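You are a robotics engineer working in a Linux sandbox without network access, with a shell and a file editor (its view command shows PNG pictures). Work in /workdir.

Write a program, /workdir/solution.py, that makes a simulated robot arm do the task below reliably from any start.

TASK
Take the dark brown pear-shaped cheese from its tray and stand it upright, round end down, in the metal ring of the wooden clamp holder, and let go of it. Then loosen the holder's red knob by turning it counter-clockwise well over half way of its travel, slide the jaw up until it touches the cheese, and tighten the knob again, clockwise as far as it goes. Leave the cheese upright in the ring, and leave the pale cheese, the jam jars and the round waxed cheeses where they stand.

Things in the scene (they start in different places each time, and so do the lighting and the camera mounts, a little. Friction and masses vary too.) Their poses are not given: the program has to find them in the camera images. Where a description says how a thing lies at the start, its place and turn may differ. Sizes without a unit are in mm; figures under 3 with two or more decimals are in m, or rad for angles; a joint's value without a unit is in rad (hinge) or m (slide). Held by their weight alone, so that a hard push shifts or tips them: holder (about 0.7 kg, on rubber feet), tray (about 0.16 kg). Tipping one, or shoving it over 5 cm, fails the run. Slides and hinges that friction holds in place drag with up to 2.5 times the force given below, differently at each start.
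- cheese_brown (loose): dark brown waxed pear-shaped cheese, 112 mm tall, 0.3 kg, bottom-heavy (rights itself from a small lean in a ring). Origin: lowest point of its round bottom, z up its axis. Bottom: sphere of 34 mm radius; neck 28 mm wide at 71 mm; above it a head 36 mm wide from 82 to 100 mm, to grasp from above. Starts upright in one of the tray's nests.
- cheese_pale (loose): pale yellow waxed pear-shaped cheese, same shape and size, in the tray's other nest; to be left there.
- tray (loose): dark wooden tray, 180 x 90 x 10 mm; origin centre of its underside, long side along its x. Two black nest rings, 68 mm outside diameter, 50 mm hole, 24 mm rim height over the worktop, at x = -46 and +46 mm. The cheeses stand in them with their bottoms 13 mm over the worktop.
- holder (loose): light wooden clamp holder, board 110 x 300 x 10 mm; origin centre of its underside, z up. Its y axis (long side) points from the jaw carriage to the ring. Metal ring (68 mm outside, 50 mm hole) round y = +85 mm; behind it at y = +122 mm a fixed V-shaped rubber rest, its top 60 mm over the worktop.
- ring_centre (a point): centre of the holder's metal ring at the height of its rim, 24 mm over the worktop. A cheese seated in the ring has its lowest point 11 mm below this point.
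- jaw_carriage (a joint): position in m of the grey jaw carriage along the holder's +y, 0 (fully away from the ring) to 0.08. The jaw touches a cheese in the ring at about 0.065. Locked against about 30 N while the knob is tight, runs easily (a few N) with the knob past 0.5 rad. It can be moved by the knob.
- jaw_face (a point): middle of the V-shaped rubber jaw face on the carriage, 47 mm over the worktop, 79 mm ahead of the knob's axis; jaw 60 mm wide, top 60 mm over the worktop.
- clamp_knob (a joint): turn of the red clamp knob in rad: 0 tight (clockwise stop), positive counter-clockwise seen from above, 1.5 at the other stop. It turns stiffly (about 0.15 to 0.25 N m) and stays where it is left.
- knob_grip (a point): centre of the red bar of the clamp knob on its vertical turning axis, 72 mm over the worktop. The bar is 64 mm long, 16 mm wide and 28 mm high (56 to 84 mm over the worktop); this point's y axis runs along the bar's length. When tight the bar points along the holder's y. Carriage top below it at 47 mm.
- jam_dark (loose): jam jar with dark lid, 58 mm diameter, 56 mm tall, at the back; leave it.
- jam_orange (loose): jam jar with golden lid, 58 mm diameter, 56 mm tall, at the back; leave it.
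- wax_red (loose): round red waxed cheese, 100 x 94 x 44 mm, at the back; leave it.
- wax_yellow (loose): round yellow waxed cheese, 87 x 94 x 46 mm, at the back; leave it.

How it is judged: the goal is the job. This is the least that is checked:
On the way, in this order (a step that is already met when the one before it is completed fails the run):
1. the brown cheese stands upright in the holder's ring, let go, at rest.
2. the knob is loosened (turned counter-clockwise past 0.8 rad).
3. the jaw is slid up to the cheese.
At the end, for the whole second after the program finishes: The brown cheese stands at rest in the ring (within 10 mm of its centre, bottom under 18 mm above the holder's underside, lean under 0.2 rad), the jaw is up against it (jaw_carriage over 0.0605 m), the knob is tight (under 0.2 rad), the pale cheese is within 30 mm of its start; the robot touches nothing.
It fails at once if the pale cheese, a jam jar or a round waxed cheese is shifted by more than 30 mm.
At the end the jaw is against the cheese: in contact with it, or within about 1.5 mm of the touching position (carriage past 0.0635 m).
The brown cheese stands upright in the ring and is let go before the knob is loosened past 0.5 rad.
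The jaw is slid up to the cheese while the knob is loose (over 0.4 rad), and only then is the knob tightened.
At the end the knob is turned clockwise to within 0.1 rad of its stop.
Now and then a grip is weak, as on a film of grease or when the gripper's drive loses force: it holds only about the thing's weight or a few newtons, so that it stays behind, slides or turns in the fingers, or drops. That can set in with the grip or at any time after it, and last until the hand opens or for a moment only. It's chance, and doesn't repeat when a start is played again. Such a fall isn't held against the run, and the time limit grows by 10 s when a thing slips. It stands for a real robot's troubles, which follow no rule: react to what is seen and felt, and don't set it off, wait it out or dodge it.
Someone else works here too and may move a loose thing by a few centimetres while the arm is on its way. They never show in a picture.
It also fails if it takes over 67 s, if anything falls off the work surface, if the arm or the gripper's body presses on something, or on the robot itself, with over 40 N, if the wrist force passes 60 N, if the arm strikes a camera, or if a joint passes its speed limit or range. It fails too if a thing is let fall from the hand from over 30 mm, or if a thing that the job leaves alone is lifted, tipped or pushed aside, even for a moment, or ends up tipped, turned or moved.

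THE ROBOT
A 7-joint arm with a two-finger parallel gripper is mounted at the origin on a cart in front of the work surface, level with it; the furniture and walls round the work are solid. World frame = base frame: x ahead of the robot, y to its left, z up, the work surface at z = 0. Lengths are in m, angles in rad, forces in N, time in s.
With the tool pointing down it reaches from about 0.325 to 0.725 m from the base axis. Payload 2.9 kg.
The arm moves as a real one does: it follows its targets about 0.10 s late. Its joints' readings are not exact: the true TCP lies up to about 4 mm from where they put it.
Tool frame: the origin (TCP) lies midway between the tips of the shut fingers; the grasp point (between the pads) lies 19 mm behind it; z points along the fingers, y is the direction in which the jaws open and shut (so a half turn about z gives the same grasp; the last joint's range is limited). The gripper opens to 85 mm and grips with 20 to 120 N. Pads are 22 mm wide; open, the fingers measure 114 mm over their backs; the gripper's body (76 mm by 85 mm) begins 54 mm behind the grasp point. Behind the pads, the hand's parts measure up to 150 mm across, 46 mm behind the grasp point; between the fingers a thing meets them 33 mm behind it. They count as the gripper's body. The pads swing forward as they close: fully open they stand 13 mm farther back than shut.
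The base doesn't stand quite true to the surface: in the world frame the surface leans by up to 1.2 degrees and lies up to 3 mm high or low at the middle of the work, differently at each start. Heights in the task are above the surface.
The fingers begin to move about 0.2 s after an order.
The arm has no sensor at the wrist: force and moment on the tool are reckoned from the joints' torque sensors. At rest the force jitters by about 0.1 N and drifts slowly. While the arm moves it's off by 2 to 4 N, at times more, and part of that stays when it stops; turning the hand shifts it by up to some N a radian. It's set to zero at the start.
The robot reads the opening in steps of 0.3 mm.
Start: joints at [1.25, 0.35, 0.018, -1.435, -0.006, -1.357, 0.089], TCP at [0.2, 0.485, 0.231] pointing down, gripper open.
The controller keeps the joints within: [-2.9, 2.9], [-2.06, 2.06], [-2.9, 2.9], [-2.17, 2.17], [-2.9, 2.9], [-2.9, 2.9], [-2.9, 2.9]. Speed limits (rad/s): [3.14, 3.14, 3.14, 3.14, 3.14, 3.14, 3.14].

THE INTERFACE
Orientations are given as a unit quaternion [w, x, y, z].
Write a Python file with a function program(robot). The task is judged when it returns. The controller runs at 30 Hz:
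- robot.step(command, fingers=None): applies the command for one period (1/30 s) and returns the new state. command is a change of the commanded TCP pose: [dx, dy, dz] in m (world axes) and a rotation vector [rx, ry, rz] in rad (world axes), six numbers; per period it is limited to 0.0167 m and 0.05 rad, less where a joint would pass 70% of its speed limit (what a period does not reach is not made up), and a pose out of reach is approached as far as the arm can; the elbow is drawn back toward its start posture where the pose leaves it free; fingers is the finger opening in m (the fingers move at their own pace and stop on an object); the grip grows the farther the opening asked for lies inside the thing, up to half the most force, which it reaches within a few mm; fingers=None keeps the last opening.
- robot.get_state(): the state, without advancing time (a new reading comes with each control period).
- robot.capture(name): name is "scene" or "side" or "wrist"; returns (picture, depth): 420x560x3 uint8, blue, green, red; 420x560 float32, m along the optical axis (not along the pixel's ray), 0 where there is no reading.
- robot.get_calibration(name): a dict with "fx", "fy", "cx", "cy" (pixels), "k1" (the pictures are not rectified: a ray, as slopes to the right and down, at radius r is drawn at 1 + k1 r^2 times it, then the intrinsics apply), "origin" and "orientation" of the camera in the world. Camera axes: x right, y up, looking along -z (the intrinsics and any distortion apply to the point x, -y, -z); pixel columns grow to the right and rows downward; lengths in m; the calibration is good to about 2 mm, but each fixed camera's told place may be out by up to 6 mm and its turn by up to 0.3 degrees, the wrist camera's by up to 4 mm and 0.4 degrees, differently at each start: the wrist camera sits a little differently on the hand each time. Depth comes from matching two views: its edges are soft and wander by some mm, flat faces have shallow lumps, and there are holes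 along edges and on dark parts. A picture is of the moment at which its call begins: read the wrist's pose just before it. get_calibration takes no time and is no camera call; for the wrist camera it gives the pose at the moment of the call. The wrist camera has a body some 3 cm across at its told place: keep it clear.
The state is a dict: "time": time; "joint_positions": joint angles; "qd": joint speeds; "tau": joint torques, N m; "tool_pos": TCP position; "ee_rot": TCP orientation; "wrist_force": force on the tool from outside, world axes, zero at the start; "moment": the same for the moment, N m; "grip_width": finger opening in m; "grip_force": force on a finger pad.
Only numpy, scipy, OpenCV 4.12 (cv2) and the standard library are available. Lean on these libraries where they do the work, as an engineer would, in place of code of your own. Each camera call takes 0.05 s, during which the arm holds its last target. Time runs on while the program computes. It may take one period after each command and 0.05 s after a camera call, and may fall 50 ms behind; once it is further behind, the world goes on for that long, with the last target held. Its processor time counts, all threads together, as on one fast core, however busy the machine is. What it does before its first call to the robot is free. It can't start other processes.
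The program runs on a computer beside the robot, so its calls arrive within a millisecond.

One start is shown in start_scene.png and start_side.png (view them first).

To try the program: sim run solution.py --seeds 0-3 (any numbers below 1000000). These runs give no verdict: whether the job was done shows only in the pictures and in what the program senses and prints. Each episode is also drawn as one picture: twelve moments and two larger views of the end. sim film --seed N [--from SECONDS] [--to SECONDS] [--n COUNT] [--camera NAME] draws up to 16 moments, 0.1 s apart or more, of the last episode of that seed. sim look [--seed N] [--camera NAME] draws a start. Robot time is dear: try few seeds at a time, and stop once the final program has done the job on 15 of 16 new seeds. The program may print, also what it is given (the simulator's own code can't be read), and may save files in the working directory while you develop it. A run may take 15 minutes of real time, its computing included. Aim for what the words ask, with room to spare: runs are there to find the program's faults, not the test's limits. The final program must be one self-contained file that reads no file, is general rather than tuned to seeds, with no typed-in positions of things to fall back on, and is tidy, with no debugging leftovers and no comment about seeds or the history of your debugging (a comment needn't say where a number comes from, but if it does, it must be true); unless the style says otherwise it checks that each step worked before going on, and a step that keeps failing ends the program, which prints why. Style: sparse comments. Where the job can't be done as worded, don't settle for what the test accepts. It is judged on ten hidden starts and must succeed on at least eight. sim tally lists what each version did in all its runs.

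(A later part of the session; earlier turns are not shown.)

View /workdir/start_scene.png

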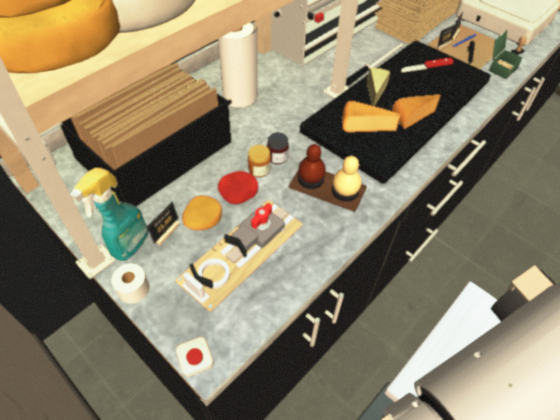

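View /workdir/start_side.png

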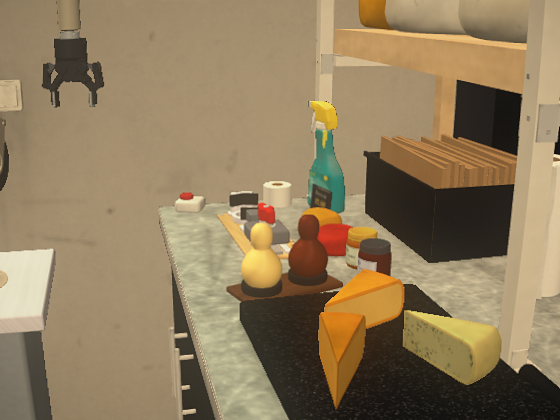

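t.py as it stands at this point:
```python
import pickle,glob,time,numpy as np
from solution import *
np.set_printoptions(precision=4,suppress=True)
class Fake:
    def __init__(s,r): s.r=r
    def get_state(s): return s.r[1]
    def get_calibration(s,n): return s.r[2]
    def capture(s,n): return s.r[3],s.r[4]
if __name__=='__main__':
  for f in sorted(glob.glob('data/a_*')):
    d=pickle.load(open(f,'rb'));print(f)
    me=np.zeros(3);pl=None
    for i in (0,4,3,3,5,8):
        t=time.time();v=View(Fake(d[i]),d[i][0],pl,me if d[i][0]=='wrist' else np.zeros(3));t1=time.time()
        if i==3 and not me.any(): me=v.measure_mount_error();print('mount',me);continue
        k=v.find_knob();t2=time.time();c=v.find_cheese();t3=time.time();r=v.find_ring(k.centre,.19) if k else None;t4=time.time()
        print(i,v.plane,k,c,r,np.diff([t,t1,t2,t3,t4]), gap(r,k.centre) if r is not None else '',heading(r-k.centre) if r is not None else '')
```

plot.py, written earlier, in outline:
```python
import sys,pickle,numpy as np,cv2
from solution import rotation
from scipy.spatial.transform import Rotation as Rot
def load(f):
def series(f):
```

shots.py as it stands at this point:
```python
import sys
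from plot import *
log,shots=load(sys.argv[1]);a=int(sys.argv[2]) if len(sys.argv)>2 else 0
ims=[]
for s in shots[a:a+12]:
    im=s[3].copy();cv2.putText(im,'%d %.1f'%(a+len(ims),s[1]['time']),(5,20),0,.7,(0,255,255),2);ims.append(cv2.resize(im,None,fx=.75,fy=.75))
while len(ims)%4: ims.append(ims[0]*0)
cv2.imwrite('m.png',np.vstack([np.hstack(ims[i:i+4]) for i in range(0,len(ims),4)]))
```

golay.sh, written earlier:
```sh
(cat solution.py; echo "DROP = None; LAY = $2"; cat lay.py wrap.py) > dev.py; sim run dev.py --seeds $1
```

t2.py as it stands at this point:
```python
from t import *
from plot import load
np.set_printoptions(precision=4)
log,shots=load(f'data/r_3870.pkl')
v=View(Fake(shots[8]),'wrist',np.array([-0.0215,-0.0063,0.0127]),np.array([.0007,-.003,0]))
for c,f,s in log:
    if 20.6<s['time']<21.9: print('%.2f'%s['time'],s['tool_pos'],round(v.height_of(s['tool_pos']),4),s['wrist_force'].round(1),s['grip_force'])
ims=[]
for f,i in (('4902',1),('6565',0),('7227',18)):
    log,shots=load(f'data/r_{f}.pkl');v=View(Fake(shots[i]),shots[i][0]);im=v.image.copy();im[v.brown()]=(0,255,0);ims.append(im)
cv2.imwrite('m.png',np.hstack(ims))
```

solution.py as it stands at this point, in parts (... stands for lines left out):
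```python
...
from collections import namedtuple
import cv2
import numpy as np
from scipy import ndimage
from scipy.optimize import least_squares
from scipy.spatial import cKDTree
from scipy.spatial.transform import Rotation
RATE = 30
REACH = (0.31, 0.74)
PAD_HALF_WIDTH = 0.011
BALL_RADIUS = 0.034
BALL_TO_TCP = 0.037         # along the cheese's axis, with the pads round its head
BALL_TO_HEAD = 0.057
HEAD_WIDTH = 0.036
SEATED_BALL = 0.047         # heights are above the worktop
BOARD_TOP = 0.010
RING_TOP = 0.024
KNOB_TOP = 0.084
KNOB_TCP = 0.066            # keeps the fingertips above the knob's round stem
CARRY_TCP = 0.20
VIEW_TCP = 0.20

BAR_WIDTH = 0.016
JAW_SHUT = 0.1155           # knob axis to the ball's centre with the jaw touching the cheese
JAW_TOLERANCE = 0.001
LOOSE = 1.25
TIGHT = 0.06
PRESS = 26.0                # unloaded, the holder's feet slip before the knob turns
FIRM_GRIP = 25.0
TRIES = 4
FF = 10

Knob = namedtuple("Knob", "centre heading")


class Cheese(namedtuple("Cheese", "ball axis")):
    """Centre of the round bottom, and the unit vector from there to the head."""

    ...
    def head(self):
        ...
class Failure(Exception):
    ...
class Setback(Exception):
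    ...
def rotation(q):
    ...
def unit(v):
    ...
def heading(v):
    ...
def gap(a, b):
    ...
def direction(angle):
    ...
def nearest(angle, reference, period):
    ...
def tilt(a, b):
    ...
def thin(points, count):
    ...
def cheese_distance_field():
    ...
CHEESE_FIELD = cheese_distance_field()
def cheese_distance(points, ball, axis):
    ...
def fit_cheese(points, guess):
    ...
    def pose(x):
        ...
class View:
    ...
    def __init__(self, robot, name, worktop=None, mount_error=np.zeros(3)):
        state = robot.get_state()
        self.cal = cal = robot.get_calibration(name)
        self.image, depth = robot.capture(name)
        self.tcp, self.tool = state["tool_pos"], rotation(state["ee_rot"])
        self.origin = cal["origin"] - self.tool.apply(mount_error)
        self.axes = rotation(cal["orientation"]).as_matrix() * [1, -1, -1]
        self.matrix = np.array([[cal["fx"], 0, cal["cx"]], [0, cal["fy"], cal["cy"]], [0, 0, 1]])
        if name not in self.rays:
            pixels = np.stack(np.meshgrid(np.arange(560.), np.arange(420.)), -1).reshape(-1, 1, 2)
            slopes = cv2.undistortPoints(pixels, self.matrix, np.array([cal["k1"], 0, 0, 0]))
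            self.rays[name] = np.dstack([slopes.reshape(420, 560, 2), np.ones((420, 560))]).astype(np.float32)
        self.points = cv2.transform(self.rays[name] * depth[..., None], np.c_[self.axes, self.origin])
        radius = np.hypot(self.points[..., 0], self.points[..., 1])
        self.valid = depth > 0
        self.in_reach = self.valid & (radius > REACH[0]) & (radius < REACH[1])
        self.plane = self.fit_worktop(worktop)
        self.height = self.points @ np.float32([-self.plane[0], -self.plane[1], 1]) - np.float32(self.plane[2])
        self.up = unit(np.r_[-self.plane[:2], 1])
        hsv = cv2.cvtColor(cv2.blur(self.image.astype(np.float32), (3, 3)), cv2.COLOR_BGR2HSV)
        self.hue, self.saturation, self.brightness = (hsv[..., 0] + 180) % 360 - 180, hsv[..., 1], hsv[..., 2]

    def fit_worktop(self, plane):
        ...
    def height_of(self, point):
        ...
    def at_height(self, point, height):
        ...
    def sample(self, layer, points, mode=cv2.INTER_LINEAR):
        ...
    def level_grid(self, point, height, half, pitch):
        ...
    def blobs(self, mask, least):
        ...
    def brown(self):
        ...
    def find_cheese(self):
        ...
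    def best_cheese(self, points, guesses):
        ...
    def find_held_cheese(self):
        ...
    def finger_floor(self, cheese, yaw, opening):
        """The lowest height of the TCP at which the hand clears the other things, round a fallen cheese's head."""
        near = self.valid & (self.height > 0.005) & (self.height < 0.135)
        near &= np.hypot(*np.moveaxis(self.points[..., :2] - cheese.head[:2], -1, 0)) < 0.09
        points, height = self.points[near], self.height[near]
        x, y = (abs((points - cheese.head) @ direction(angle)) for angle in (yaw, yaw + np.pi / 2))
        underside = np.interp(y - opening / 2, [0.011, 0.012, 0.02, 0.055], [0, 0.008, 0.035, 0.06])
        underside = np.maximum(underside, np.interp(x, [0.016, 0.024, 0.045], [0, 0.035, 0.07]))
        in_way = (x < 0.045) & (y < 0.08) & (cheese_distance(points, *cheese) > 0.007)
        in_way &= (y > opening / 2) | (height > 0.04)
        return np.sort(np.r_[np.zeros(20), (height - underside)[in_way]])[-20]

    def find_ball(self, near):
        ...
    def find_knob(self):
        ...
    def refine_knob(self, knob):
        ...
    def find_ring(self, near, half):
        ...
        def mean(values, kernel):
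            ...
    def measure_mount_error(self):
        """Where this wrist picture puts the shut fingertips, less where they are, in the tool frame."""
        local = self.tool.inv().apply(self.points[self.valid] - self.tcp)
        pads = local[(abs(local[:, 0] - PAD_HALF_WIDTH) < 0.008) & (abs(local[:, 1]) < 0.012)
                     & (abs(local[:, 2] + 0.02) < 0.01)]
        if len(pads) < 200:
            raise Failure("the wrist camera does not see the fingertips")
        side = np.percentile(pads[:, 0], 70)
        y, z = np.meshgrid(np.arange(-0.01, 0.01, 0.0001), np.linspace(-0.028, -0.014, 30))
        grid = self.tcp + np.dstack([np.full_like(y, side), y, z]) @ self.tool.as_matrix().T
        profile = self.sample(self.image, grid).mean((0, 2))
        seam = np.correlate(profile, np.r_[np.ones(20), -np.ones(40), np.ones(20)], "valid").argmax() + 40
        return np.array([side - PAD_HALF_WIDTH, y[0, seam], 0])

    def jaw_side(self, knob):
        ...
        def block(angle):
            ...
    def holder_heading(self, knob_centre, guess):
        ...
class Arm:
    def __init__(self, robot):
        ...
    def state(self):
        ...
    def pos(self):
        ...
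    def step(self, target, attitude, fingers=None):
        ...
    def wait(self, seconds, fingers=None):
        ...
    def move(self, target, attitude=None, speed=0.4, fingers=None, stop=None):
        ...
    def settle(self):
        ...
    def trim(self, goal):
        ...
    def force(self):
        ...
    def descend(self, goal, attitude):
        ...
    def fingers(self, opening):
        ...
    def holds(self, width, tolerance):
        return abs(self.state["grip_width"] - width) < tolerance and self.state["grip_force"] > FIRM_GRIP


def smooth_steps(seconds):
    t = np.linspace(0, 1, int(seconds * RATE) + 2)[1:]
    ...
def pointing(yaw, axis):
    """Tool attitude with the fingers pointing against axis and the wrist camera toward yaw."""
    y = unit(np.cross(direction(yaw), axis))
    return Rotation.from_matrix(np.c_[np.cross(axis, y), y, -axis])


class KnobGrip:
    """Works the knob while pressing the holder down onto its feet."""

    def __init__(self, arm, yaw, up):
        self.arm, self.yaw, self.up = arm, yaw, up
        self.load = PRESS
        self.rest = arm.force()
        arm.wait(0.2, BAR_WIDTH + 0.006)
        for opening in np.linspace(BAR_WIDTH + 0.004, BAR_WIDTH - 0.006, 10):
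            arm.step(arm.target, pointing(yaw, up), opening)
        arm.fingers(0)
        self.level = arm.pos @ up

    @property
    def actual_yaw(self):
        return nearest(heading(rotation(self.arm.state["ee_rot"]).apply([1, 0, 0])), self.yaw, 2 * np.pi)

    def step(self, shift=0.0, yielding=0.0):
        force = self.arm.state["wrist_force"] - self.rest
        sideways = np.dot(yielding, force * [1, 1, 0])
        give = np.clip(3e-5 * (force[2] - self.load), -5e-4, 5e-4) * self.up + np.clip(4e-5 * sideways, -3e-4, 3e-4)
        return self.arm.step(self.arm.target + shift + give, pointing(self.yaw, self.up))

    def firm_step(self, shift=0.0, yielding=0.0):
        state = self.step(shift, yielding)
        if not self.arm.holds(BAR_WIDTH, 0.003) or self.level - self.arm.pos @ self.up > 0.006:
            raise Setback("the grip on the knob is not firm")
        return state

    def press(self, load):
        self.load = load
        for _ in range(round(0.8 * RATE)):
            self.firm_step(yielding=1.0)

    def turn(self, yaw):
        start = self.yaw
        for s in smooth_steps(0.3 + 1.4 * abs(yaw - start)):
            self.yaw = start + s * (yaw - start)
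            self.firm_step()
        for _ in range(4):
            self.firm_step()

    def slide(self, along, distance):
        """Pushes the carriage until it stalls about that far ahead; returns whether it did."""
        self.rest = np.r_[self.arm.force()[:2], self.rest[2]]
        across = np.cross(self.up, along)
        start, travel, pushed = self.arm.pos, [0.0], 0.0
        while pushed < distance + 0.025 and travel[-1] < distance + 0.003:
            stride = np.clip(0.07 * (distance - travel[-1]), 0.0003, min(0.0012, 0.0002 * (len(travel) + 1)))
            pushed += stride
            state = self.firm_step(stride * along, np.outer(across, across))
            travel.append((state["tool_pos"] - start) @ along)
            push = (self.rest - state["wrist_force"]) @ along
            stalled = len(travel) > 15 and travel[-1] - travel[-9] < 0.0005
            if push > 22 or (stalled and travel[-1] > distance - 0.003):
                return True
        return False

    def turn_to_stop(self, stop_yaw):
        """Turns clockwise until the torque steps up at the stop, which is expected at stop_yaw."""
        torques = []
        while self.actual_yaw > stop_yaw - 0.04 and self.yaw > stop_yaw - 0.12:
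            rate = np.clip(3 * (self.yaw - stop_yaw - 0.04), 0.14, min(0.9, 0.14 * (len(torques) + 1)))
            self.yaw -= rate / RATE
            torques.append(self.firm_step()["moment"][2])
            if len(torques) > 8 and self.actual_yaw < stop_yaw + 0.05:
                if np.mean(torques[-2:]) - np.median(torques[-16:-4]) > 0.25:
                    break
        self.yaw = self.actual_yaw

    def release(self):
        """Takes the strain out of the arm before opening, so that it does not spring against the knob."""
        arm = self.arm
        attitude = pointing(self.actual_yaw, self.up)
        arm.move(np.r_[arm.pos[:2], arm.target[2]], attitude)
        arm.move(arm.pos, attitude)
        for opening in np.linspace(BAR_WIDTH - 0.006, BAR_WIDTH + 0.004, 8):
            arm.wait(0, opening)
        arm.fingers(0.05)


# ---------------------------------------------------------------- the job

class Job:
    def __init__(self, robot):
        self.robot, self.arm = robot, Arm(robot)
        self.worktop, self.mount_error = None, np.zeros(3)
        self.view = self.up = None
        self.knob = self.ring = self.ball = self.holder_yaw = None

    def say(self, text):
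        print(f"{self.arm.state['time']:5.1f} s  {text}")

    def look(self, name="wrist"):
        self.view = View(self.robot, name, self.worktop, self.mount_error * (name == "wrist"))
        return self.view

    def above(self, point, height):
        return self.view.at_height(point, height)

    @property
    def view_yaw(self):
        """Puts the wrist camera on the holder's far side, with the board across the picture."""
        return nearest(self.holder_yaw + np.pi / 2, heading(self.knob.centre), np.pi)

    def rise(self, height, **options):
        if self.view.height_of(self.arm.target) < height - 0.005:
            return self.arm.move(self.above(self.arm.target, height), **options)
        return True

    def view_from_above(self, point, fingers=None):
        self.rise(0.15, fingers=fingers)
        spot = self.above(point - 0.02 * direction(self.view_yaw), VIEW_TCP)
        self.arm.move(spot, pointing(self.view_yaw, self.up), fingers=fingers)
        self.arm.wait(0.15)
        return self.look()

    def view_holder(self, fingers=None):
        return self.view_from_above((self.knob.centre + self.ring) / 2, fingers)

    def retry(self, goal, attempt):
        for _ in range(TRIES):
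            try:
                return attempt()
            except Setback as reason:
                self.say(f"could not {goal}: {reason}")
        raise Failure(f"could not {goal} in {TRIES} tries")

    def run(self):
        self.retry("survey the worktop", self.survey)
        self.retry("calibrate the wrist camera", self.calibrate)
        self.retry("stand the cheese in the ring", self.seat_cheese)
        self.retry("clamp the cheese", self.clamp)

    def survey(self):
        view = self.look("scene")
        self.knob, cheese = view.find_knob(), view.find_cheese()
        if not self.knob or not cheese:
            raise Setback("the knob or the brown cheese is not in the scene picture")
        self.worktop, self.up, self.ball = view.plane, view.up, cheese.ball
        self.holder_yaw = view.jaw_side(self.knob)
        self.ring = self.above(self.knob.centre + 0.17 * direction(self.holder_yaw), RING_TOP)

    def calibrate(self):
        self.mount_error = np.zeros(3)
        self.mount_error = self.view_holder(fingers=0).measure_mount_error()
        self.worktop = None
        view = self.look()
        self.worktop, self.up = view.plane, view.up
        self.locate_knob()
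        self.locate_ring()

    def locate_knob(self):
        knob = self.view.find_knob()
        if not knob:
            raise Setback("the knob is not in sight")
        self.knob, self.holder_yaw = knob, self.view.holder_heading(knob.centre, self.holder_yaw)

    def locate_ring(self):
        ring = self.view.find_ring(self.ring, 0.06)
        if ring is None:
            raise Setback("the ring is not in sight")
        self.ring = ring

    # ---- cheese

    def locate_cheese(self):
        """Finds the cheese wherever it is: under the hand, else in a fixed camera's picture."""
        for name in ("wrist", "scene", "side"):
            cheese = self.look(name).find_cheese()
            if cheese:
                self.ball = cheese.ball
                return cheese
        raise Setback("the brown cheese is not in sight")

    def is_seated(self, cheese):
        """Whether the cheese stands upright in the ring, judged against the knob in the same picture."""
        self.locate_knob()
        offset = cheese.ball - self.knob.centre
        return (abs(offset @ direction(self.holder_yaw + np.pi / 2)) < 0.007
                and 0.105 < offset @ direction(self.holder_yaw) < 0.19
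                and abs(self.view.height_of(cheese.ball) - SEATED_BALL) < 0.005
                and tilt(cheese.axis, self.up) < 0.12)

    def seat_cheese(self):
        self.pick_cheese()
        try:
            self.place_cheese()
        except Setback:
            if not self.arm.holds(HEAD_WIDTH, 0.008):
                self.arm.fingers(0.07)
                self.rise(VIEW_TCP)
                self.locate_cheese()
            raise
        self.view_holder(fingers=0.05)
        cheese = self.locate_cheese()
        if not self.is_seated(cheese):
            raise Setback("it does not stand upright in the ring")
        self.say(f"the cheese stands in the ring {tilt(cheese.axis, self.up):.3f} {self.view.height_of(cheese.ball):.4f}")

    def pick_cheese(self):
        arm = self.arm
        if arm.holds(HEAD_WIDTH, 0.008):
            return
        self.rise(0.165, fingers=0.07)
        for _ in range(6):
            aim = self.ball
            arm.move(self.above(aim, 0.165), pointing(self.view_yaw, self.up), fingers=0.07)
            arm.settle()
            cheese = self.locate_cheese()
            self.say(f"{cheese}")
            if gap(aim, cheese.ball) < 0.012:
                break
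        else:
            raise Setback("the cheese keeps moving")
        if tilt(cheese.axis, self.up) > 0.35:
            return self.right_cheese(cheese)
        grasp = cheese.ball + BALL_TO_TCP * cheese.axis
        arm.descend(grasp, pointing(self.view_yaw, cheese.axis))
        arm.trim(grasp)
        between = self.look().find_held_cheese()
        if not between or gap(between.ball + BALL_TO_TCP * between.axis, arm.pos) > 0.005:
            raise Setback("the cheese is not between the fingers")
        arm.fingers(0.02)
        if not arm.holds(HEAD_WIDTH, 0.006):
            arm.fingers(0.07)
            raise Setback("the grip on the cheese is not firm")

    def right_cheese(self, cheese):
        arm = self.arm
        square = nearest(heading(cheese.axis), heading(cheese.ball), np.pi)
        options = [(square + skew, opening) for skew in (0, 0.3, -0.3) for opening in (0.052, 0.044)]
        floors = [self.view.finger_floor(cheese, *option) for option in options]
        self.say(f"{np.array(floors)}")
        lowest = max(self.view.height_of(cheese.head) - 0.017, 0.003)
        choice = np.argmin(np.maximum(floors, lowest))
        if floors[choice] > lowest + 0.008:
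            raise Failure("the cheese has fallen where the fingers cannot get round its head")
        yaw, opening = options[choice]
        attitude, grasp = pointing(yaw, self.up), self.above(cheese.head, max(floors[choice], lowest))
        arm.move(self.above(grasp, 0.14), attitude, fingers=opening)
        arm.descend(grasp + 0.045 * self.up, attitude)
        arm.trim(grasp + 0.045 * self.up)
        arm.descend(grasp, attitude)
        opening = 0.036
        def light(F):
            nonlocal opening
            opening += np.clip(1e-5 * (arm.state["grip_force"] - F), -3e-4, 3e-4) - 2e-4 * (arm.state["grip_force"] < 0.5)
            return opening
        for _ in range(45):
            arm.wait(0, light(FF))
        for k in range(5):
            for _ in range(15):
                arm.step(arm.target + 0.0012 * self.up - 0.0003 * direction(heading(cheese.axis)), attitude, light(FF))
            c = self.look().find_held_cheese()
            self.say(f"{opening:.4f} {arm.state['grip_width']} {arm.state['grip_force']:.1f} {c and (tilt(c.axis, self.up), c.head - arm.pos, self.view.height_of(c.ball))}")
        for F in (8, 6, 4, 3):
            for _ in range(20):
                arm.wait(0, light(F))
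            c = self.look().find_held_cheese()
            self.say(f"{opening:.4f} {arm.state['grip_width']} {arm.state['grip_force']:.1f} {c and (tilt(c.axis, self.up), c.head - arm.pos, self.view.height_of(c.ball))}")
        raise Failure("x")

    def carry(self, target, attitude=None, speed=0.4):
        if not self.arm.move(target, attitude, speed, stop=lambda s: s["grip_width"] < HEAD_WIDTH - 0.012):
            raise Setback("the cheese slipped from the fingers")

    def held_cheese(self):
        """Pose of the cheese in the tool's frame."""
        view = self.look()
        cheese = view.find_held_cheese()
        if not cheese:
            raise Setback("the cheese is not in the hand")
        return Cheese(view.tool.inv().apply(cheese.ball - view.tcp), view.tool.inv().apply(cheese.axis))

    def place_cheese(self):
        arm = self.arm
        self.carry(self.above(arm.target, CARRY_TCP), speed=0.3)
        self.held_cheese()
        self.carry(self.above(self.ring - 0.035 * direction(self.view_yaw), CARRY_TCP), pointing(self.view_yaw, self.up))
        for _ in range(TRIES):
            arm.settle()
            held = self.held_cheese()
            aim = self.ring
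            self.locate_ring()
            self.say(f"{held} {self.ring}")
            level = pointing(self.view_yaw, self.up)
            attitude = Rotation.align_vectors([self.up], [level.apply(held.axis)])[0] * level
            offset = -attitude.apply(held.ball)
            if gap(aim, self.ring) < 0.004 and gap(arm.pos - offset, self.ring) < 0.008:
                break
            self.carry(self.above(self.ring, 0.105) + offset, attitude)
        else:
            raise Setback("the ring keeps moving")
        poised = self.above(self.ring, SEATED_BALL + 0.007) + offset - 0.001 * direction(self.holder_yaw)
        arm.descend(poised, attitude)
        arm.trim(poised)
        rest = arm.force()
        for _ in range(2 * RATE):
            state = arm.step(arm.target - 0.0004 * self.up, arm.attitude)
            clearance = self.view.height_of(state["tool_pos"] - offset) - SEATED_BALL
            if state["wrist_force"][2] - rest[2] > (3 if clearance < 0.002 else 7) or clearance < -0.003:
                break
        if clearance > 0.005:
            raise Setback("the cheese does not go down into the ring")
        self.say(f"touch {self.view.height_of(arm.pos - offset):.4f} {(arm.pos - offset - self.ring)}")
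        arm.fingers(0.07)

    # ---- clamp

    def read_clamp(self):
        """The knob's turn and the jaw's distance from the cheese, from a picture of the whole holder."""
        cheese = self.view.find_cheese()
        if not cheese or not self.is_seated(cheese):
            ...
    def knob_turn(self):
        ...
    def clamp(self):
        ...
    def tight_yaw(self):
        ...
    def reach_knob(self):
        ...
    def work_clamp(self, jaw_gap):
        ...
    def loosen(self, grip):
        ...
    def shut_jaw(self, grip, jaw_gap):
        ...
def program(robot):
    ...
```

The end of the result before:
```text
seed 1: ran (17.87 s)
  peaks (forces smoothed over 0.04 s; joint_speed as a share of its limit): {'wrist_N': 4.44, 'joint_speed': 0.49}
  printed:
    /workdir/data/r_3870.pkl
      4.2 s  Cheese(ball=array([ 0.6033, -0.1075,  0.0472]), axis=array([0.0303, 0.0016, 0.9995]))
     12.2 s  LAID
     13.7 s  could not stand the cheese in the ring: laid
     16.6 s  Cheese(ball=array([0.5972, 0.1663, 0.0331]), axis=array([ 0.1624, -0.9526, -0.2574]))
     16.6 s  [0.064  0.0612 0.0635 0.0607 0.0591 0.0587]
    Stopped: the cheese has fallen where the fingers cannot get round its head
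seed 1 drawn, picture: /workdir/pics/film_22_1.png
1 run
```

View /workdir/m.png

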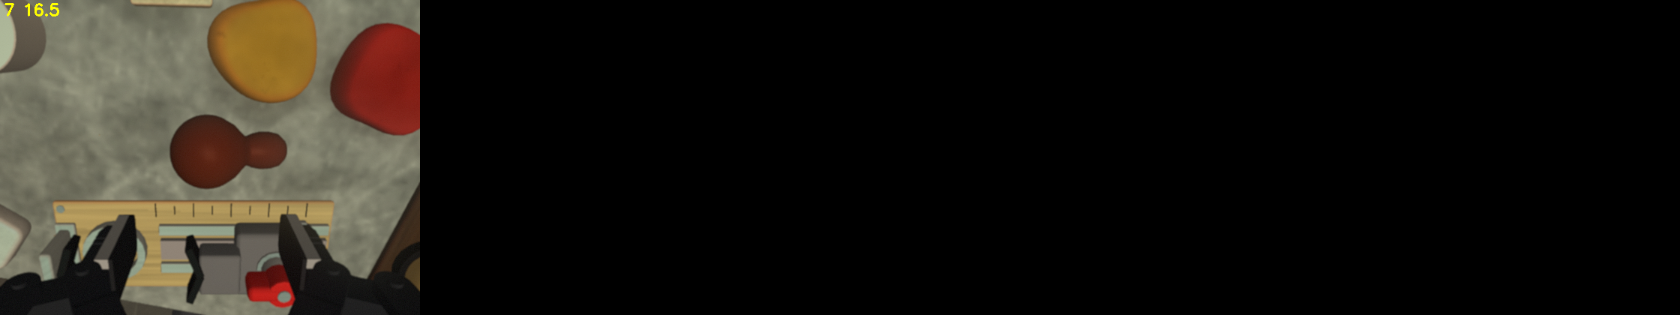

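```bash
cd /workdir; python3 - <<'E'
s=open('solution.py').read()
s=s.replace("near = self.valid & (self.height > 0.005) & (self.height < 0.135)\n","""hand = self.valid & (self.height > 0.135)
        near = self.valid & (self.height > 0.005) & ~ndimage.maximum_filter(hand, 15) & ~ndimage.maximum_filter(self.brown(), 9)
""")
open('solution.py','w').write(s)
E
cat > t2.py <<'E'
from t import *
from plot import load
np.set_printoptions(precision=4)
for f,i in (('3870',7),('5485',9),('5485',10)):
  log,shots=load(f'data/r_{f}.pkl')
  v=View(Fake(shots[i]),'wrist');c=v.find_cheese();t=time.time()
  print(np.array([v.finger_floor(c,heading(c.axis)+k,o) for k in (0,.3,-.3) for o in (.052,.044)]),time.time()-t)
E
python3 t2.py
```

```text
[0.0041 0.0012 0.0051 0.0023 0.007  0.0043] 0.04477691650390625
[0.0681 0.0672 0.0681 0.0599 0.0682 0.0682] 0.05033254623413086
[0.0682 0.0669 0.0681 0.0614 0.068  0.0676] 0.05103111267089844
```

```bash
cd /workdir; bash golay.sh 1 "(0.59,0.2,-1.4)"; python3 shots.py data/r_3870.pkl 7
```

View /workdir/m.png

```text
seed 1: ran (29.93 s, 0.05 s of it while the program computed)
  peaks (forces smoothed over 0.04 s; joint_speed as a share of its limit): {'wrist_N': 6.22, 'joint_speed': 0.49}
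  printed:
    /workdir/data/r_3870.pkl
      4.2 s  Cheese(ball=array([ 0.6033, -0.1075,  0.0472]), axis=array([0.0303, 0.0016, 0.9995]))
     12.2 s  LAID
     13.7 s  could not stand the cheese in the ring: laid
     16.6 s  Cheese(ball=array([0.5972, 0.1663, 0.0331]), axis=array([ 0.1624, -0.9526, -0.2574]))
     16.6 s  [0.0041 0.0012 0.0051 0.0023 0.007  0.0043]
     23.6 s  0.0354 0.036160000000000005 0.0 (np.float64(1.6146093457992194), array([-0.0005,  0.0016,  0.0113]), np.float64(0.03368767481242503))
     24.1 s  0.0349 0.03456 21.3 (np.float64(1.3839044182421691), array([ 0.    , -0.0005,  0.0058]), np.float64(0.03388733404712989))
     24.7 s  0.0353 0.03552 3.7 (np.float64(1.0292833426422276), array([ 0.0002, -0.0007,  0.0061]), np.float64(0.03398887866801199))
     25.2 s  0.0348 0.0352 12.0 (np.float64(0.6258166075241515), array([ 0.0002, -0.0008,  0.006 ]), np.float64(0.03449035419824811))
     25.8 s  0.0351 0.0352 11.1 (np.float64(0.5313547474230085), array([ 0.0001, -0.001 ,  0.006 ]), np.float64(0.04979442631487662))
     26.5 s  0.0351 0.0352 6.3 (np.float64(0.17386381389816954), array([ 0.0002, -0.0006,  0.0075]), np.float64(0.04620650740245941))
     27.2 s  0.0353 0.0352 5.6 (np.float64(0.1692146795167451), array([ 0.0002, -0.0004,  0.0074]), np.float64(0.04640714089284868))
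     27.9 s  0.0353 0.03552 3.1 (np.float64(0.08754796919616811), array([ 0.0003, -0.0005,  0.0071]), np.float64(0.045578850121763374))
     28.6 s  0.0354 0.03552 3.1 (np.float64(0.08600498183209945), array([ 0.0001, -0.0004,  0.0072]), np.float64(0.044685714187995176))
    Stopped: x
seed 1 drawn, picture: /workdir/pics/film_23_1.png
1 run
```

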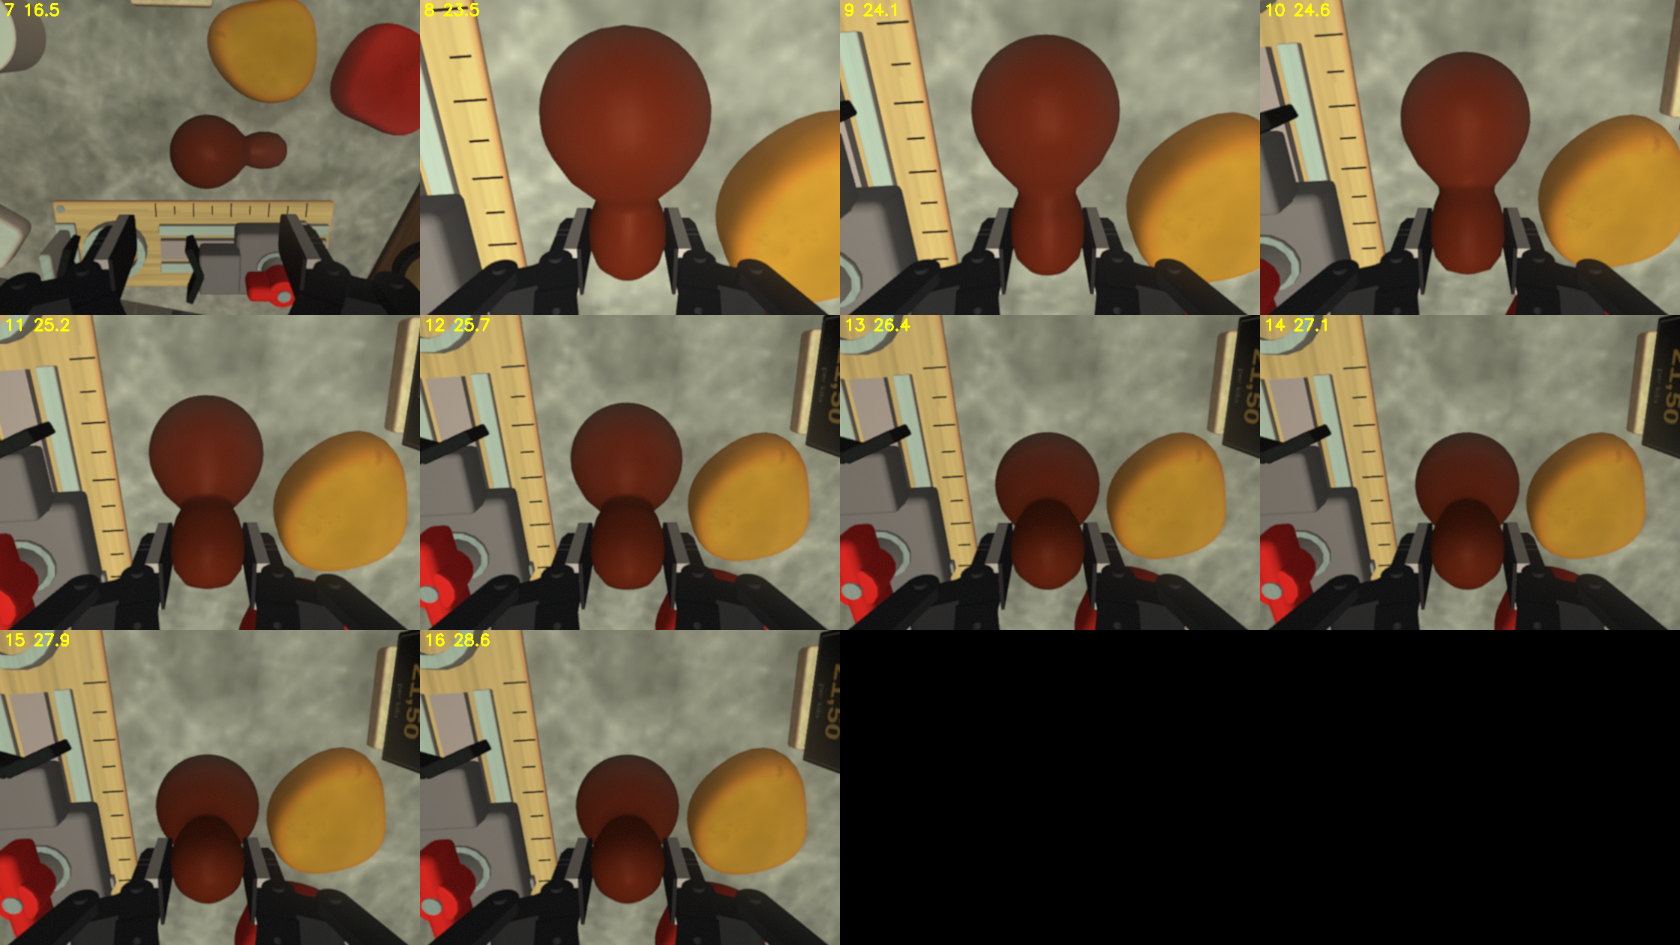

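```bash
cd /workdir; python3 - <<'E'
s=open('solution.py').read()
def rep(a,b):
    global s
    assert s.count(a)==1,a
    s=s.replace(a,b)
rep("FF = 10\n","")
a=s.index("    def seat_cheese(self)");b=s.index("    # ---- clamp")
s=s[:a]+'''    def seat_cheese(self):
        if not self.arm.has_cheese():
            self.pick_cheese()
        try:
            self.place_cheese()
        except Setback:
            if not self.arm.has_cheese():
                self.arm.fingers(0.07)
                self.rise(VIEW_TCP)
                self.ball = (self.search_cheese() or Cheese(self.ball, self.up)).ball
            raise
        self.view_holder(fingers=0.05)
        if not self.is_seated(self.locate_cheese()):
            raise Setback("it does not stand upright in the ring")
        self.say("the cheese stands in the ring")

    def pick_cheese(self):
        arm = self.arm
        self.rise(HOVER_TCP, fingers=0.07)
        for _ in range(6):
            aim = self.ball
            arm.move(self.above(aim, HOVER_TCP), pointing(self.view_yaw, self.up), fingers=0.07)
            arm.settle()
            cheese = self.locate_cheese()
            if gap(aim, cheese.ball) < 0.012 and self.view.name == "wrist":
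                break
        else:
            raise Setback("the cheese keeps moving")
        if tilt(cheese.axis, self.up) > MOST_TOOL_TILT:
            self.swing_upright(cheese)
        else:
            grasp = cheese.ball + BALL_TO_TCP * cheese.axis
            arm.descend(grasp, pointing(self.view_yaw, cheese.axis))
            arm.trim(grasp)
            between = self.look().find_held_cheese()
            if not between or gap(between.ball + BALL_TO_TCP * between.axis, arm.pos) > 0.006:
                raise Setback("the cheese is not between the fingers")
        arm.fingers(CHEESE_GRIP)
        if not arm.holds(HEAD_WIDTH, 0.006):
            arm.fingers(0.055)
            raise Setback("the grip on the cheese is not firm")

    def swing_upright(self, cheese):
        """Lifts a fallen cheese by its head in a light grip, so that its weight swings it upright."""
        arm = self.arm
        square = nearest(heading(cheese.axis), heading(cheese.ball), np.pi)
        options = [(square + skew, opening) for skew in (0, 0.3, -0.3) for opening in (0.052, 0.044)]
        lowest = max(self.view.height_of(cheese.head) - 0.017, 0.003)
        floors = [max(self.view.finger_floor(cheese, *option), lowest) for option in options]
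        if min(floors) > lowest + 0.008:
            raise Failure("the cheese has fallen where the fingers cannot get round its head")
        yaw, opening = options[np.argmin(floors)]
        attitude, grasp = pointing(yaw, self.up), self.above(cheese.head, min(floors))
        arm.move(self.above(grasp, HOVER_TCP), attitude, fingers=opening)
        poised = grasp + 0.045 * self.up
        arm.descend(poised, attitude)
        arm.trim(poised)
        arm.descend(grasp, attitude)

        opening = HEAD_WIDTH + 0.0005
        arm.fingers(opening)
        start = arm.target
        hanging = cheese.ball + (BALL_TO_HEAD + 0.006) * self.up - (cheese.head - grasp)
        for s in np.r_[np.zeros(RATE), smooth_steps(1.8), np.ones(RATE * 2 // 3)]:
            force = arm.state["grip_force"]
            opening += -6e-5 if force < 0.5 else 2.5e-6 * (force - (6 if s == 1 else 11))
            arc = (hanging - start) * [1 - np.cos(s * np.pi / 2), 1 - np.cos(s * np.pi / 2), np.sin(s * np.pi / 2)]
            arm.step(start + arc, attitude, opening)

    def carry(self, target, attitude=None, speed=0.4):
        if not self.arm.move(target, attitude, speed, stop=lambda s: s["grip_width"] < CHEESE_GRIP + 0.004):
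            raise Setback("the cheese slipped from the fingers")

    def hold_upright(self):
        """From a look at the cheese in the hand: the attitude that rights it, and the TCP's offset from its ball."""
        view = self.look()
        cheese = view.find_held_cheese()
        if not cheese:
            raise Setback("the cheese is not seen in the hand")
        level, to_tool = pointing(self.view_yaw, self.up), view.tool.inv()
        righting = Rotation.align_vectors([self.up], [(level * to_tool).apply(cheese.axis)])[0]
        attitude = righting ** min(1, MOST_TOOL_TILT / (righting.magnitude() + 1e-9)) * level
        return attitude, (attitude * to_tool).apply(view.tcp - cheese.ball)

    def place_cheese(self):
        arm = self.arm
        self.carry(self.above(arm.target, CARRY_BALL + BALL_TO_TCP), speed=0.3)
        attitude, offset = self.hold_upright()
        lookout = 0.035 * direction(self.view_yaw)
        self.carry(self.above(self.ring - lookout, CARRY_BALL) + offset, attitude)
        for _ in range(6):
            arm.settle()
            attitude, offset = self.hold_upright()
            ring = self.view.find_ring(self.ring, 0.06)
            if ring is None:
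                self.carry(self.above(self.ring - 1.5 * lookout, CARRY_BALL) + offset, attitude)
                continue
            self.ring = ring
            if gap(arm.pos - offset, ring) < 0.008:
                break
            self.carry(self.above(ring, 0.105) + offset, attitude)
        else:
            raise Setback("the ring is not found under the cheese")

        clear_of_rest = -0.001 * direction(self.holder_yaw)
        poised = self.above(self.ring, SEATED_BALL + 0.007) + offset + clear_of_rest
        arm.descend(poised, attitude)
        arm.trim(poised)
        rest = arm.force()
        for _ in range(2 * RATE):
            state = arm.step(arm.target - 0.0004 * self.up, arm.attitude)
            clearance = self.view.height_of(state["tool_pos"] - offset) - SEATED_BALL
            if state["wrist_force"][2] - rest[2] > (3 if clearance < 0.002 else 7) or clearance < -0.003:
                break
        if clearance > 0.005:
            raise Setback("the cheese does not go down into the ring")
        arm.fingers(0.07)

'''+s[b:]
a=s.index("    def locate_cheese");b=s.index("    def is_seated")
s=s[:a]+'''    def search_cheese(self):
        for name in ("wrist", "scene", "side"):
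            cheese = self.look(name).find_cheese()
            if cheese:
                return cheese
        return None

    def locate_cheese(self):
        cheese = self.search_cheese()
        if not cheese:
            raise Setback("the brown cheese is not in sight")
        self.ball = cheese.ball
        return cheese

'''+s[b:]
rep("        self.cal = cal = robot","        self.name = name\n        self.cal = cal = robot")
rep("CARRY_TCP = 0.20\n","CARRY_BALL = 0.163          # carries the cheese over the pale one\nHOVER_TCP = 0.165\n")
rep("FIRM_GRIP = 25.0\n","FIRM_GRIP = 25.0\nCHEESE_GRIP = 0.02\nMOST_TOOL_TILT = 0.35\n")
rep('''and self.state["grip_force"] > FIRM_GRIP
''','''and self.state["grip_force"] > FIRM_GRIP

    def has_cheese(self):
        return CHEESE_GRIP + 0.004 < self.state["grip_width"] < HEAD_WIDTH + 0.006
''')
rep('''        self.locate_knob()
        self.locate_ring()
''','''        self.locate_knob()
        ring = view.find_ring(self.knob.centre + 0.165 * direction(self.holder_yaw), 0.03)
        if ring is None:
            raise Setback("the ring is not in sight")
        self.ring = ring
''')
a=s.index("    def locate_ring");b=s.index("    # ---- cheese")
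s=s[:a]+s[b:]
rep('''        view = self.look("scene")
        self.knob, cheese = view.find_knob(), view.find_cheese()
        if not self.knob or not cheese:
            raise Setback("the knob or the brown cheese is not in the scene picture")
''','''        view = self.look("scene")
        self.knob, cheese = view.find_knob(), view.find_cheese() or self.look("side").find_cheese()
        if not self.knob or not cheese:
            raise Setback("the knob or the brown cheese is not in sight")
''')
import re
for key in ('at knob','stop at','turned {','slid {'):
    s,n=re.subn(r'\n *self\.say\(f"'+re.escape(key)+r'[^\n]*','',s);assert n==1
rep('''    def rise(self, height, **options):
        if self.view.height_of(self.arm.target) < height - 0.005:
            return self.arm.move(self.above(self.arm.target, height), **options)
        return True

    def view_from_above(self, point, fingers=None):
        self.rise(0.15, fingers=fingers)
        spot = self.above(point - 0.02 * direction(self.view_yaw), VIEW_TCP)
        self.arm.move(spot, pointing(self.view_yaw, self.up), fingers=fingers)
        self.arm.wait(0.15)
        return self.look()

    def view_holder(self, fingers=None):
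        return self.view_from_above((self.knob.centre + self.ring) / 2, fingers)
''','''    def rise(self, height, fingers=None):
        if self.view.height_of(self.arm.target) < height - 0.005:
            self.arm.move(self.above(self.arm.target, height), fingers=fingers)

    def view_holder(self, fingers):
        self.rise(0.15)
        spot = self.above((self.knob.centre + self.ring) / 2 - 0.02 * direction(self.view_yaw), VIEW_TCP)
        self.arm.move(spot, pointing(self.view_yaw, self.up), fingers=fingers)
        self.arm.wait(0.15)
        return self.look()
''')
rep('''        self.retry("clamp the cheese", self.clamp)
''','''        self.retry("clamp the cheese", self.clamp)
        self.say("done")
''')
rep('''            raise Failure("the wrist camera does not see the fingertips")''','''            raise Setback("the wrist camera does not see the fingertips")''')
open('solution.py','w').write(s)
E
sed -i 's/CARRY_TCP/0.2/g' lay.py; sed -n '1,75p' solution.py; sed -n '/^class KnobGrip/,/def search_cheese/p;/# ---- clamp/,$p' solution.py; bash golay.sh 1 "(0.59,0.2,-1.4)"
```

```text
"""Stand the brown cheese in the clamp holder's ring and clamp it there."""
from collections import namedtuple

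import cv2
import numpy as np
from scipy import ndimage
from scipy.optimize import least_squares
from scipy.spatial import cKDTree
from scipy.spatial.transform import Rotation

RATE = 30
REACH = (0.31, 0.74)
PAD_HALF_WIDTH = 0.011

BALL_RADIUS = 0.034
BALL_TO_TCP = 0.037         # along the cheese's axis, with the pads round its head
BALL_TO_HEAD = 0.057
HEAD_WIDTH = 0.036
SEATED_BALL = 0.047         # heights are above the worktop
BOARD_TOP = 0.010
RING_TOP = 0.024
KNOB_TOP = 0.084
KNOB_TCP = 0.066            # keeps the fingertips above the knob's round stem
CARRY_BALL = 0.163          # carries the cheese over the pale one
HOVER_TCP = 0.165
VIEW_TCP = 0.20

BAR_WIDTH = 0.016
JAW_SHUT = 0.1155           # knob axis to the ball's centre with the jaw touching the cheese
JAW_TOLERANCE = 0.001
LOOSE = 1.25
TIGHT = 0.06
PRESS = 26.0                # unloaded, the holder's feet slip before the knob turns
FIRM_GRIP = 25.0
CHEESE_GRIP = 0.02
MOST_TOOL_TILT = 0.35
TRIES = 4

Knob = namedtuple("Knob", "centre heading")


class Cheese(namedtuple("Cheese", "ball axis")):
    """Centre of the round bottom, and the unit vector from there to the head."""

    @property
    def head(self):
        return self.ball + BALL_TO_HEAD * self.axis


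class Failure(Exception):
    """The job cannot go on."""


class Setback(Exception):
    """A step went wrong and can be tried again."""


def rotation(q):
    return Rotation.from_quat(np.roll(q, -1))


def unit(v):
    return v / np.linalg.norm(v)


def heading(v):
    return np.arctan2(v[1], v[0])


def gap(a, b):
    return np.linalg.norm((a - b)[:2])


def direction(angle):
    return np.array([np.cos(angle), np.sin(angle), 0])
class KnobGrip:
    """Works the knob while pressing the holder down onto its feet."""

    def __init__(self, arm, yaw, up):
        self.arm, self.yaw, self.up = arm, yaw, up
        self.load = PRESS
        self.rest = arm.force()
        arm.wait(0.2, BAR_WIDTH + 0.006)
        for opening in np.linspace(BAR_WIDTH + 0.004, BAR_WIDTH - 0.006, 10):
            arm.step(arm.target, pointing(yaw, up), opening)
        arm.fingers(0)
        self.level = arm.pos @ up

    @property
    def actual_yaw(self):
        return nearest(heading(rotation(self.arm.state["ee_rot"]).apply([1, 0, 0])), self.yaw, 2 * np.pi)

    def step(self, shift=0.0, yielding=0.0):
        force = self.arm.state["wrist_force"] - self.rest
        sideways = np.dot(yielding, force * [1, 1, 0])
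        give = np.clip(3e-5 * (force[2] - self.load), -5e-4, 5e-4) * self.up + np.clip(4e-5 * sideways, -3e-4, 3e-4)
        return self.arm.step(self.arm.target + shift + give, pointing(self.yaw, self.up))

    def firm_step(self, shift=0.0, yielding=0.0):
        state = self.step(shift, yielding)
        if not self.arm.holds(BAR_WIDTH, 0.003) or self.level - self.arm.pos @ self.up > 0.006:
            raise Setback("the grip on the knob is not firm")
        return state

    def press(self, load):
        self.load = load
        for _ in range(round(0.8 * RATE)):
            self.firm_step(yielding=1.0)

    def turn(self, yaw):
        start = self.yaw
        for s in smooth_steps(0.3 + 1.4 * abs(yaw - start)):
            self.yaw = start + s * (yaw - start)
            self.firm_step()
        for _ in range(4):
            self.firm_step()

    def slide(self, along, distance):
        """Pushes the carriage until it stalls about that far ahead; returns whether it did."""
        self.rest = np.r_[self.arm.force()[:2], self.rest[2]]
        across = np.cross(self.up, along)
        start, travel, pushed = self.arm.pos, [0.0], 0.0
        while pushed < distance + 0.025 and travel[-1] < distance + 0.003:
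            stride = np.clip(0.07 * (distance - travel[-1]), 0.0003, min(0.0012, 0.0002 * (len(travel) + 1)))
            pushed += stride
            state = self.firm_step(stride * along, np.outer(across, across))
            travel.append((state["tool_pos"] - start) @ along)
            push = (self.rest - state["wrist_force"]) @ along
            stalled = len(travel) > 15 and travel[-1] - travel[-9] < 0.0005
            if push > 22 or (stalled and travel[-1] > distance - 0.003):
                return True
        return False

    def turn_to_stop(self, stop_yaw):
        """Turns clockwise until the torque steps up at the stop, which is expected at stop_yaw."""
        torques = []
        while self.actual_yaw > stop_yaw - 0.04 and self.yaw > stop_yaw - 0.12:
            rate = np.clip(3 * (self.yaw - stop_yaw - 0.04), 0.14, min(0.9, 0.14 * (len(torques) + 1)))
            self.yaw -= rate / RATE
            torques.append(self.firm_step()["moment"][2])
            if len(torques) > 8 and self.actual_yaw < stop_yaw + 0.05:
                if np.mean(torques[-2:]) - np.median(torques[-16:-4]) > 0.25:
                    break
        self.yaw = self.actual_yaw

    def release(self):
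        """Takes the strain out of the arm before opening, so that it does not spring against the knob."""
        arm = self.arm
        attitude = pointing(self.actual_yaw, self.up)
        arm.move(np.r_[arm.pos[:2], arm.target[2]], attitude)
        arm.move(arm.pos, attitude)
        for opening in np.linspace(BAR_WIDTH - 0.006, BAR_WIDTH + 0.004, 8):
            arm.wait(0, opening)
        arm.fingers(0.05)


# ---------------------------------------------------------------- the job

class Job:
    def __init__(self, robot):
        self.robot, self.arm = robot, Arm(robot)
        self.worktop, self.mount_error = None, np.zeros(3)
        self.view = self.up = None
        self.knob = self.ring = self.ball = self.holder_yaw = None

    def say(self, text):
        print(f"{self.arm.state['time']:5.1f} s  {text}")

    def look(self, name="wrist"):
        self.view = View(self.robot, name, self.worktop, self.mount_error * (name == "wrist"))
        return self.view

    def above(self, point, height):
        return self.view.at_height(point, height)

    @property
    def view_yaw(self):
        """Puts the wrist camera on the holder's far side, with the board across the picture."""
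        return nearest(self.holder_yaw + np.pi / 2, heading(self.knob.centre), np.pi)

    def rise(self, height, fingers=None):
        if self.view.height_of(self.arm.target) < height - 0.005:
            self.arm.move(self.above(self.arm.target, height), fingers=fingers)

    def view_holder(self, fingers):
        self.rise(0.15)
        spot = self.above((self.knob.centre + self.ring) / 2 - 0.02 * direction(self.view_yaw), VIEW_TCP)
        self.arm.move(spot, pointing(self.view_yaw, self.up), fingers=fingers)
        self.arm.wait(0.15)
        return self.look()

    def retry(self, goal, attempt):
        for _ in range(TRIES):
            try:
                return attempt()
            except Setback as reason:
                self.say(f"could not {goal}: {reason}")
        raise Failure(f"could not {goal} in {TRIES} tries")

    def run(self):
        self.retry("survey the worktop", self.survey)
        self.retry("calibrate the wrist camera", self.calibrate)
        self.retry("stand the cheese in the ring", self.seat_cheese)
        self.retry("clamp the cheese", self.clamp)
        self.say("done")

    def survey(self):
        view = self.look("scene")
        self.knob, cheese = view.find_knob(), view.find_cheese() or self.look("side").find_cheese()
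        if not self.knob or not cheese:
            raise Setback("the knob or the brown cheese is not in sight")
        self.worktop, self.up, self.ball = view.plane, view.up, cheese.ball
        self.holder_yaw = view.jaw_side(self.knob)
        self.ring = self.above(self.knob.centre + 0.17 * direction(self.holder_yaw), RING_TOP)

    def calibrate(self):
        self.mount_error = np.zeros(3)
        self.mount_error = self.view_holder(fingers=0).measure_mount_error()
        self.worktop = None
        view = self.look()
        self.worktop, self.up = view.plane, view.up
        self.locate_knob()
        ring = view.find_ring(self.knob.centre + 0.165 * direction(self.holder_yaw), 0.03)
        if ring is None:
            raise Setback("the ring is not in sight")
        self.ring = ring

    def locate_knob(self):
        knob = self.view.find_knob()
        if not knob:
            raise Setback("the knob is not in sight")
        self.knob, self.holder_yaw = knob, self.view.holder_heading(knob.centre, self.holder_yaw)

    # ---- cheese

    def search_cheese(self):
    # ---- clamp

    def read_clamp(self):
        """The knob's turn and the jaw's distance from the cheese, from a picture of the whole holder."""
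        cheese = self.view.find_cheese()
        if not cheese or not self.is_seated(cheese):
            raise Setback("the cheese is not seen upright in the ring")
        self.ring = self.above(cheese.ball, RING_TOP)
        return self.knob_turn(), gap(self.above(cheese.ball, KNOB_TOP), self.knob.centre) - JAW_SHUT

    def knob_turn(self):
        return nearest(self.knob.heading - self.holder_yaw, 0.75, np.pi)

    def clamp(self):
        try:
            self.work_clamp(self.read_clamp()[1])
        finally:
            self.view_holder(fingers=0.05)
        turn, jaw_gap = self.read_clamp()
        self.say(f"knob at {turn:.3f} rad, jaw {jaw_gap * 1e3:.1f} mm from the cheese")
        if turn > TIGHT or jaw_gap > JAW_TOLERANCE:
            raise Setback("the clamp is not shut")

    def tight_yaw(self):
        """The tool's yaw on the tight knob, chosen so that the whole turn suits the last joint."""
        return nearest(self.holder_yaw, heading(self.knob.centre) - LOOSE / 2, np.pi)

    def reach_knob(self):
        arm = self.arm
        for _ in range(TRIES):
            aim = self.knob.centre
            arm.move(self.above(aim, 0.12), pointing(self.tight_yaw() + self.knob_turn(), self.up), fingers=0.05)
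            arm.settle()
            self.look()
            self.locate_knob()
            if gap(aim, self.knob.centre) < 0.008:
                break
        else:
            raise Setback("the holder keeps moving")
        yaw, grasp = self.tight_yaw() + self.knob_turn(), self.above(self.knob.centre, KNOB_TCP)
        arm.descend(grasp, pointing(yaw, self.up))
        arm.trim(grasp)
        self.look()
        self.locate_knob()
        if gap(self.knob.centre, arm.pos) > 0.004:
            raise Setback("the knob is not between the fingers")
        return yaw

    def work_clamp(self, jaw_gap):
        grip = KnobGrip(self.arm, self.reach_knob(), self.up)
        try:
            grip.press(PRESS)
            if jaw_gap > JAW_TOLERANCE:
                self.loosen(grip)
            if grip.actual_yaw - self.tight_yaw() > 0.6:
                self.shut_jaw(grip, jaw_gap)
            grip.turn_to_stop(self.tight_yaw())
        finally:
            grip.release()

    def loosen(self, grip):
        for stage in (0.15, 0.6, LOOSE):
            if grip.actual_yaw - self.tight_yaw() > stage:
                continue
            before = self.holder_yaw
            grip.turn(self.tight_yaw() + stage)
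            self.holder_yaw = self.look().holder_heading(self.arm.pos, before)
            if abs(self.holder_yaw - before) > 0.04:
                if grip.load > PRESS:
                    raise Setback("the holder turns with the knob")
                grip.press(1.4 * PRESS)
        turn = grip.actual_yaw - self.tight_yaw()
        if turn < 1.0:
            raise Setback("the knob is not loose")
        self.say(f"the knob is loose, at {turn:.2f} rad")

    def shut_jaw(self, grip, jaw_gap):
        for _ in range(TRIES):
            along = unit(self.above(self.arm.pos + direction(self.holder_yaw), 0) - self.above(self.arm.pos, 0))
            stalled = grip.slide(along, jaw_gap)
            view = self.look()
            self.locate_knob()
            ball = view.find_ball(self.knob.centre + JAW_SHUT * along)
            if ball is None and not stalled:
                break
            if ball is not None:
                jaw_gap = gap(self.above(ball, KNOB_TOP), self.knob.centre) - JAW_SHUT
            if ball is None or jaw_gap < (2 if stalled else 1) * JAW_TOLERANCE:
                self.say("the jaw is against the cheese")
                return
        raise Setback("the jaw did not reach the cheese")


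def program(robot):
    try:
        Job(robot).run()
    except Failure as reason:
        print(f"Stopped: {reason}")
seed 1: ran (55.23 s)
  peaks (forces smoothed over 0.04 s; joint_speed as a share of its limit): {'wrist_N': 41.36, 'joint_speed': 0.49}
  printed:
    /workdir/data/r_3870.pkl
     12.2 s  LAID
     13.7 s  could not stand the cheese in the ring: laid
     34.8 s  the cheese stands in the ring
     44.0 s  the knob is loose, at 1.25 rad
     46.9 s  the jaw is against the cheese
     53.9 s  knob at 0.003 rad, jaw -0.5 mm from the cheese
     53.9 s  done
seed 1 drawn, picture: /workdir/pics/film_24_1.png
1 run
```

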